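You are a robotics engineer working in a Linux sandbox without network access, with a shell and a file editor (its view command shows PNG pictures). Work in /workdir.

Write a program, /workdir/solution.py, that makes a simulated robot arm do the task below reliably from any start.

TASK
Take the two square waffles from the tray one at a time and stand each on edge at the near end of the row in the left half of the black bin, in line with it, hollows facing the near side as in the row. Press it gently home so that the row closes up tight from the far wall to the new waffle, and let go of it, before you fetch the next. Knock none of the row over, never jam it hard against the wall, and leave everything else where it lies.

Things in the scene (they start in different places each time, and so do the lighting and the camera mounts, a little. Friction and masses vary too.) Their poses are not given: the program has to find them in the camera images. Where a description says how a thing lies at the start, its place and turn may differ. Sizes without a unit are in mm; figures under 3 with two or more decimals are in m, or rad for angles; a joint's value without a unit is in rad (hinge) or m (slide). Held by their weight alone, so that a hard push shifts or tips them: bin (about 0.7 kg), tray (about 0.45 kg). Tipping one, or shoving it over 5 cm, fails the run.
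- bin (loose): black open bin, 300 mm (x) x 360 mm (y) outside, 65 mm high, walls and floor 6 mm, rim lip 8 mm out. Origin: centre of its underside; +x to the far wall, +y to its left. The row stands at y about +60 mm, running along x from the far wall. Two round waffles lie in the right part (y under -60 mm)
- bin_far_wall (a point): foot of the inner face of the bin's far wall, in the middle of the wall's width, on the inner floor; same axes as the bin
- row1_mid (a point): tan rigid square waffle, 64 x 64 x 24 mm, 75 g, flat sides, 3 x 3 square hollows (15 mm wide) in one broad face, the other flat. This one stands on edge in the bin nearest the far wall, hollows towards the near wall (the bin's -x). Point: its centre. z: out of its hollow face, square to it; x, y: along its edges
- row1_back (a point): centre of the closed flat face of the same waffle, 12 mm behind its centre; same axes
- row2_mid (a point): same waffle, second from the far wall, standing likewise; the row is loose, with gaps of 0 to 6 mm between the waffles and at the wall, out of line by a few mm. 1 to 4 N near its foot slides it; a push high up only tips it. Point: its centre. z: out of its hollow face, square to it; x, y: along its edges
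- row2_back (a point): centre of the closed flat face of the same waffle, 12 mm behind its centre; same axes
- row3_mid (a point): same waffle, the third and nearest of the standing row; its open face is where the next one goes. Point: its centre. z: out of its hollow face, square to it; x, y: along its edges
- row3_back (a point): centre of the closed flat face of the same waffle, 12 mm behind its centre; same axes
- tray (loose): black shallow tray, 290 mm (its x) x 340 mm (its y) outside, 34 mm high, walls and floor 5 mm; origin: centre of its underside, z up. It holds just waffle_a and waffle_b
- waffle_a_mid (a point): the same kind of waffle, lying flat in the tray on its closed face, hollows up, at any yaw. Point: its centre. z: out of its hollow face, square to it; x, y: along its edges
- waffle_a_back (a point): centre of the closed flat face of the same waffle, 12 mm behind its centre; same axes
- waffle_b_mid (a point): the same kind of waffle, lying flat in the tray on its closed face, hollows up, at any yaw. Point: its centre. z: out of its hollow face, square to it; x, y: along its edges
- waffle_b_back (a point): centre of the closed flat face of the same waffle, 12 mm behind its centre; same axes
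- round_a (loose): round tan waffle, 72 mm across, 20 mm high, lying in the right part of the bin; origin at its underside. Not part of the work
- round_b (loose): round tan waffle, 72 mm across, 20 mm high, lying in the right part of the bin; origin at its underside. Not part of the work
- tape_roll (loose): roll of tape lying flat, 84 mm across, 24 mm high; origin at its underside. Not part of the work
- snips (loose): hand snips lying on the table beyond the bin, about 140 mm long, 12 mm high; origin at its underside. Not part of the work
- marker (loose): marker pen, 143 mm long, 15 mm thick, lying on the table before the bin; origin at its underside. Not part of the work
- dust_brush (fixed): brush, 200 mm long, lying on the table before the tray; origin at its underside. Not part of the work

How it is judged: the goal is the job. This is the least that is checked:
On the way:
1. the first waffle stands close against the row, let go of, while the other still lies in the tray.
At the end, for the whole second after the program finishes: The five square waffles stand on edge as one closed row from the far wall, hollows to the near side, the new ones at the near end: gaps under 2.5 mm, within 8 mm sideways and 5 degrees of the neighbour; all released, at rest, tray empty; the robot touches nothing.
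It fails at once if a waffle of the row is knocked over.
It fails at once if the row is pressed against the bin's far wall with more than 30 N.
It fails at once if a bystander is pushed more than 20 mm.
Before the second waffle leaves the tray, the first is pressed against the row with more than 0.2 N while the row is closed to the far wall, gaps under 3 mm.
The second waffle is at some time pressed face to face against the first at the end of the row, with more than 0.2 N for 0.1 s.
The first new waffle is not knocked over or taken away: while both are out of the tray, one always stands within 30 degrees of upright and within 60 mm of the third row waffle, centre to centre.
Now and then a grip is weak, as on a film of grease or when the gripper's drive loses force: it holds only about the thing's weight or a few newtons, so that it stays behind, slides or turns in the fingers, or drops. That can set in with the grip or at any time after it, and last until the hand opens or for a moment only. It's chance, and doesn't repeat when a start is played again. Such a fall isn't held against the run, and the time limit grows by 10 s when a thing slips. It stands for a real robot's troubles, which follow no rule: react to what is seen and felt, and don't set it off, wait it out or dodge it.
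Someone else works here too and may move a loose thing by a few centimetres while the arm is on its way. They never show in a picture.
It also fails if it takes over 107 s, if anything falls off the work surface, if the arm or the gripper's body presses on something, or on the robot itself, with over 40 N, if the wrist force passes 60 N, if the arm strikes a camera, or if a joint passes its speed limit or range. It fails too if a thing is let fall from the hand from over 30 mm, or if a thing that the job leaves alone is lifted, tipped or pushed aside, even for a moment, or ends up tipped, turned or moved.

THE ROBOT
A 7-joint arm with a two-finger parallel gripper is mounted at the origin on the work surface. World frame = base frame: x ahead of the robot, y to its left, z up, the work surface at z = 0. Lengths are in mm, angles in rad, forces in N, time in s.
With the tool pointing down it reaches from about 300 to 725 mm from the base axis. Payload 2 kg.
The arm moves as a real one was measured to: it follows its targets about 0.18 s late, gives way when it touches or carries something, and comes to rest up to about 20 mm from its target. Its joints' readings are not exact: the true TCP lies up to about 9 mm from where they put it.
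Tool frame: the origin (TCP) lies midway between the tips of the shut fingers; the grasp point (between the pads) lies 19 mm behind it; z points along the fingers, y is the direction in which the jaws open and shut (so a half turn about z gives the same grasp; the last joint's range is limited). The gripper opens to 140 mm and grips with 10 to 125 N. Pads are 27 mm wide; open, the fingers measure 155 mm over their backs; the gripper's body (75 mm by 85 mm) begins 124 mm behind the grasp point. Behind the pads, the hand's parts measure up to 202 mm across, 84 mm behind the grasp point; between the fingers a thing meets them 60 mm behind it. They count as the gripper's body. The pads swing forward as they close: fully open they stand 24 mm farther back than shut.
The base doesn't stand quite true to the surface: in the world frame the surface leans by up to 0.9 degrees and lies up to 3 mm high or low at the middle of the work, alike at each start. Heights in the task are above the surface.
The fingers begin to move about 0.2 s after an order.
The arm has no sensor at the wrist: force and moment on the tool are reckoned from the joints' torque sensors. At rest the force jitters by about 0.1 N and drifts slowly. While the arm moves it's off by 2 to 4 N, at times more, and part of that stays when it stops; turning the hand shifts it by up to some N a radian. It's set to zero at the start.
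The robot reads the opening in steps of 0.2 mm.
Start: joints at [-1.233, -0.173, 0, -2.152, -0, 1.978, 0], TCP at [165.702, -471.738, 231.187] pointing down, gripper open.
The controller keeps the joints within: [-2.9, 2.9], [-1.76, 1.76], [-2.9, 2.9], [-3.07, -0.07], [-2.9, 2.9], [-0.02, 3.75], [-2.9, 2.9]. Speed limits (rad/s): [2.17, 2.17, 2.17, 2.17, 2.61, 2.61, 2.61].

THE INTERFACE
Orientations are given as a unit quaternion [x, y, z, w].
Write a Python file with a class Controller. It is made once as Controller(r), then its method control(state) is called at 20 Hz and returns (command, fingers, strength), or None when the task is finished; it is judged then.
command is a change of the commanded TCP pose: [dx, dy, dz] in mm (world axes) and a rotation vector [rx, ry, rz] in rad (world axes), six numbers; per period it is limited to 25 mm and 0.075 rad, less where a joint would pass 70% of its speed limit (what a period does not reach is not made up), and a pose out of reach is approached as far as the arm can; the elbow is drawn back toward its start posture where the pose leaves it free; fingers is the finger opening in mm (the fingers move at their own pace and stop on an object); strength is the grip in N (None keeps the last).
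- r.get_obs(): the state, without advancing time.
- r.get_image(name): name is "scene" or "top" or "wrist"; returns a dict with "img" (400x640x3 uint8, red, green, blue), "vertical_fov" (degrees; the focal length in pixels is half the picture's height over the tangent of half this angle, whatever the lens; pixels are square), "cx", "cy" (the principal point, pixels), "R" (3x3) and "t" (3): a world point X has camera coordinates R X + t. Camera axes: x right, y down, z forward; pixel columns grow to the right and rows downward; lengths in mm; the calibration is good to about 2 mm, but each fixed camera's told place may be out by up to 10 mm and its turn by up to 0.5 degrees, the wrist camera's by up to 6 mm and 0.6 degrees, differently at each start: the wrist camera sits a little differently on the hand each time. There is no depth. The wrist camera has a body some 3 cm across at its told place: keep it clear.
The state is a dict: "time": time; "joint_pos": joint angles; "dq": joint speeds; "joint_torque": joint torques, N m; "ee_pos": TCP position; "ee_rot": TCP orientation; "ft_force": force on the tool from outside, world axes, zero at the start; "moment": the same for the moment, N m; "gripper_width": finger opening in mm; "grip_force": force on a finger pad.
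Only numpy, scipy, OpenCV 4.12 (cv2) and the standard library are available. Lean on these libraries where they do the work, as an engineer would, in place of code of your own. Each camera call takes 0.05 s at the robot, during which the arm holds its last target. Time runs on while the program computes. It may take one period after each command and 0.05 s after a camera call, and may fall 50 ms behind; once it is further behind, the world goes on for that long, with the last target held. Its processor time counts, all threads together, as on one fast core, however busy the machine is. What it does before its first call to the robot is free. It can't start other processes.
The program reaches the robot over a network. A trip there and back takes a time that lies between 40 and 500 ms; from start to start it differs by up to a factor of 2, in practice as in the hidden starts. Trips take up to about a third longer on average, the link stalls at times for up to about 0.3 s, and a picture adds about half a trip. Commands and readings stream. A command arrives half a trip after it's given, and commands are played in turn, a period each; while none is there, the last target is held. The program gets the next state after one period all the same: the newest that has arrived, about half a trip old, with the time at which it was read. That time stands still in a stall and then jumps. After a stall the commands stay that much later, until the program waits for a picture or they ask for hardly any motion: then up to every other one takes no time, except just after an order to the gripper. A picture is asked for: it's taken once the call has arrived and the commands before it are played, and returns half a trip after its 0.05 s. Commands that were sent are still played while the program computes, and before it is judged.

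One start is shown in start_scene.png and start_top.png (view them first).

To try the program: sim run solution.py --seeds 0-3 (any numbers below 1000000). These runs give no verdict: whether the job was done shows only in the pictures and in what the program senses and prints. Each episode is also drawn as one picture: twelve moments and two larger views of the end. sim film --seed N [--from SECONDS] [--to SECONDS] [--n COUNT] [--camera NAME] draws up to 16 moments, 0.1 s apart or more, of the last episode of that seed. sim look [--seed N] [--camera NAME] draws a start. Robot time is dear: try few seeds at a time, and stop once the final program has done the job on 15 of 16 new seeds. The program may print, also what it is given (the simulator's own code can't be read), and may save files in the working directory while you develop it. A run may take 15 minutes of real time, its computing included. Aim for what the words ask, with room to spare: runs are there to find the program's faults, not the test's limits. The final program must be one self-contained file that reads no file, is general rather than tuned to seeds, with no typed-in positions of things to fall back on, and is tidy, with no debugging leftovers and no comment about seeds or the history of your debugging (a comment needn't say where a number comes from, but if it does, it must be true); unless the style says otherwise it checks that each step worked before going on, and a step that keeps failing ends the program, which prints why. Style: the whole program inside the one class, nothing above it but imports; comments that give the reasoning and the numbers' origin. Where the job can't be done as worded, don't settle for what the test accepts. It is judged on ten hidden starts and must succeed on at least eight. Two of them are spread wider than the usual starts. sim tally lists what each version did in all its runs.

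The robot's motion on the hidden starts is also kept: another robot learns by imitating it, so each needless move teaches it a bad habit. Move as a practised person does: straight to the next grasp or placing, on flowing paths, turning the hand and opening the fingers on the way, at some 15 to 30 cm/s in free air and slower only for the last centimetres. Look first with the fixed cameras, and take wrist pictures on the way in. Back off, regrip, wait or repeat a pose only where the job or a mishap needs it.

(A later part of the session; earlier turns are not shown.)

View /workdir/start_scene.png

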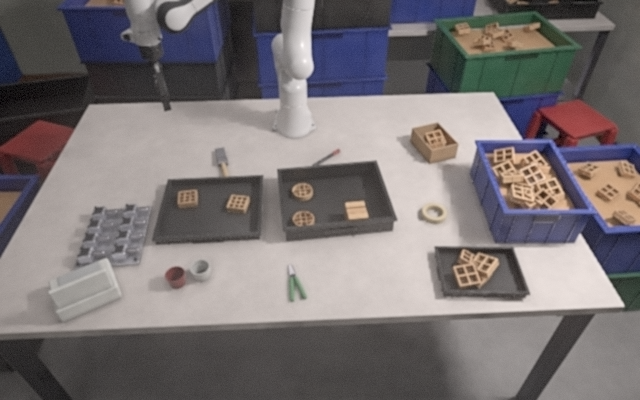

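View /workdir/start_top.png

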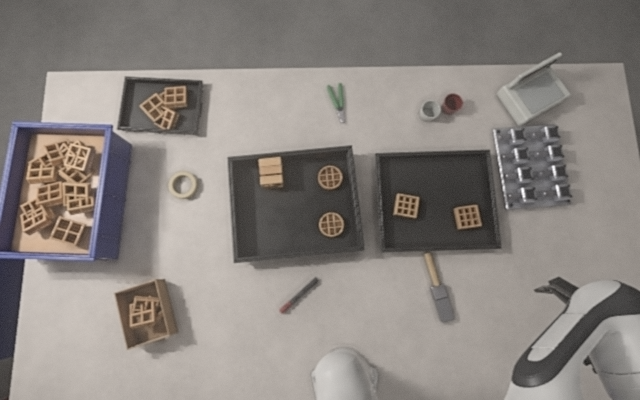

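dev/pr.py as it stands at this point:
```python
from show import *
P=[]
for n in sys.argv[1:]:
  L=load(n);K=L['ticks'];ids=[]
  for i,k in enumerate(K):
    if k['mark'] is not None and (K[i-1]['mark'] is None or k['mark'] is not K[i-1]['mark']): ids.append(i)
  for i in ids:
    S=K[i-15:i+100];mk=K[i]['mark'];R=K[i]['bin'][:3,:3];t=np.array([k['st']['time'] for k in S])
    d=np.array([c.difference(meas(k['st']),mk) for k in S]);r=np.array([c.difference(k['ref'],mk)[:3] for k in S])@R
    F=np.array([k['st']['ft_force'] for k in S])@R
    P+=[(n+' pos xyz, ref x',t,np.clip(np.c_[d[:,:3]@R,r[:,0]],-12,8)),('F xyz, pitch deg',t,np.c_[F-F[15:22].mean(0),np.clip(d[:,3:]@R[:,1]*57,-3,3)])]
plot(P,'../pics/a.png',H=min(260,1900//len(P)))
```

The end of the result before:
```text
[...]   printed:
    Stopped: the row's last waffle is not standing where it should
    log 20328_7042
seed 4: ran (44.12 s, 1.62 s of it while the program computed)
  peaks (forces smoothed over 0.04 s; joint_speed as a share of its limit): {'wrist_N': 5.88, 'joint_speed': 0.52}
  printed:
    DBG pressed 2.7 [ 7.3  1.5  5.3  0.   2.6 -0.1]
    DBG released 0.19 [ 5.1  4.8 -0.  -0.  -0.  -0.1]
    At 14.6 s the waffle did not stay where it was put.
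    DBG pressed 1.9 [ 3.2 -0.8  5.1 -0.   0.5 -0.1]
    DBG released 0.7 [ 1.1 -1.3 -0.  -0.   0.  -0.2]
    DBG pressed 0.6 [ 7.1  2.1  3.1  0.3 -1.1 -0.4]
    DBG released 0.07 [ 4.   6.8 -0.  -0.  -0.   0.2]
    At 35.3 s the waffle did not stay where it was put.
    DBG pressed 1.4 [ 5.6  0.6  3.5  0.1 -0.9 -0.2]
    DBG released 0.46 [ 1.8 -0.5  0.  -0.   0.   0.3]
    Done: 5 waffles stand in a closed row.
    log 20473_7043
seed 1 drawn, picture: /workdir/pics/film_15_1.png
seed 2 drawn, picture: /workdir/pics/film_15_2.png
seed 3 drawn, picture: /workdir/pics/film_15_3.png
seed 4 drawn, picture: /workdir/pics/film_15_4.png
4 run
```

```bash
cd /workdir/dev; python show.py 20328; cp ../pics/b.png ../pics/c.png;  python show.py 20473
```

View /workdir/pics/c.png

View /workdir/pics/b.png

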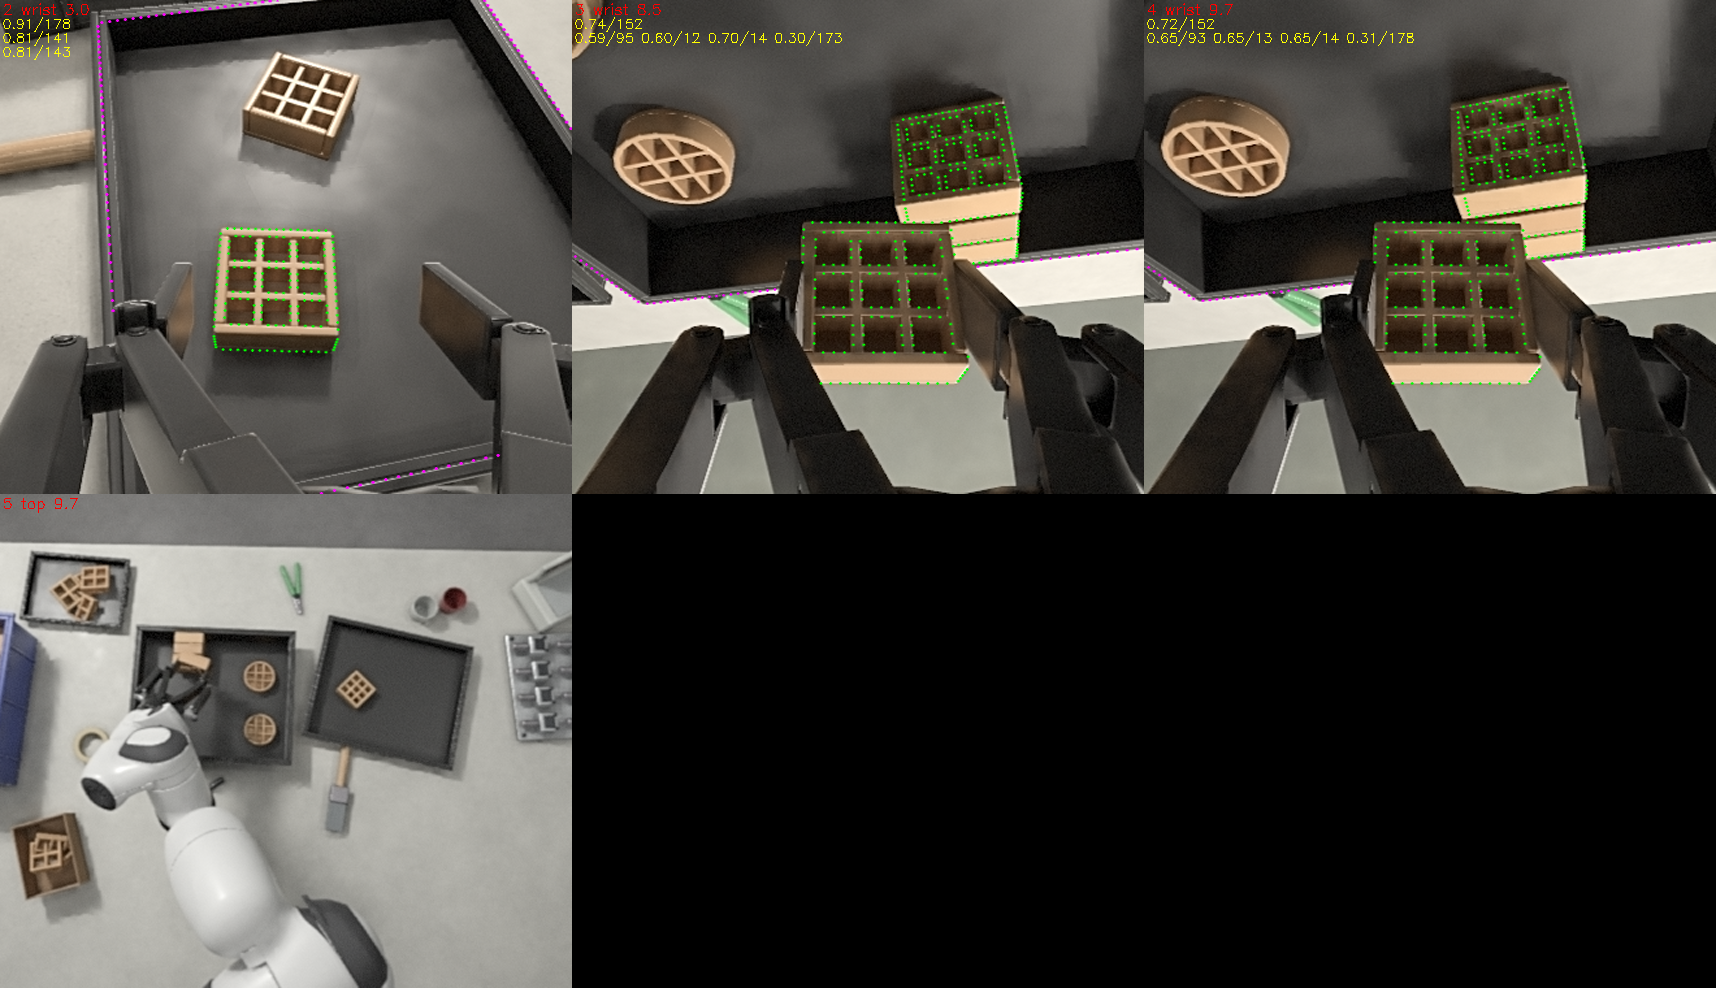

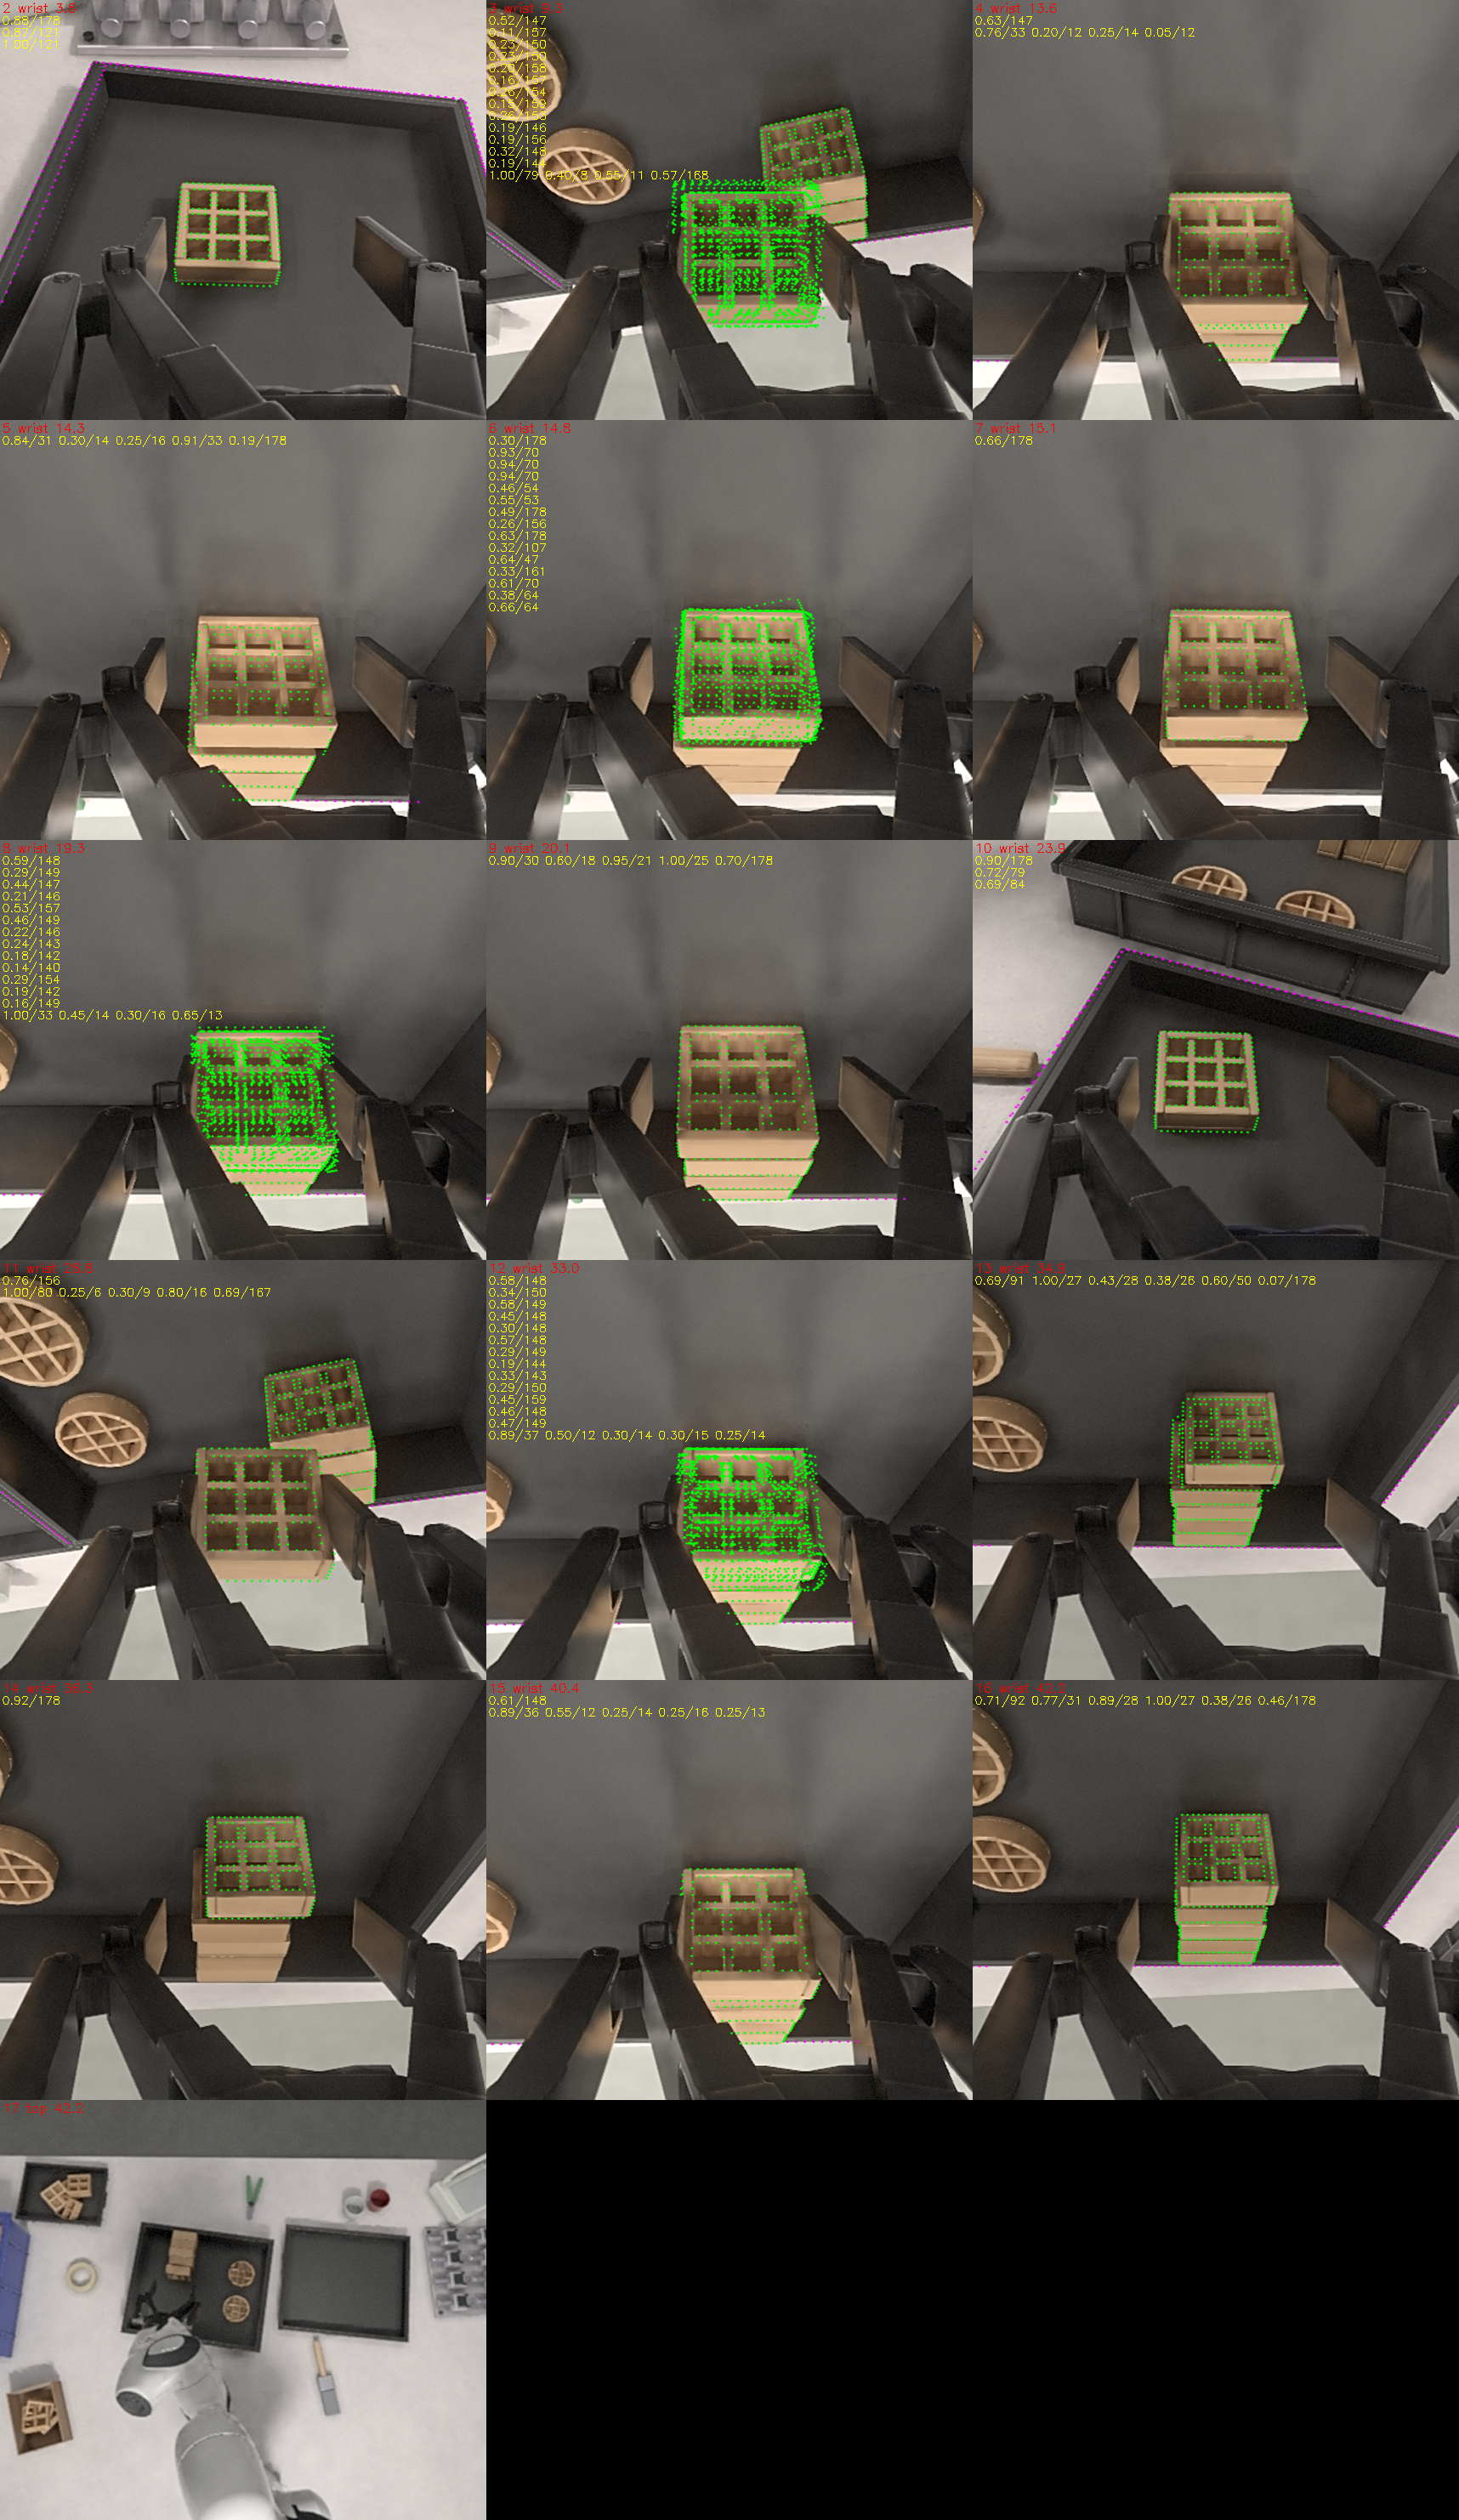

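```bash
cd /workdir/dev; python pr.py 20473 20361
```

View /workdir/pics/a.png

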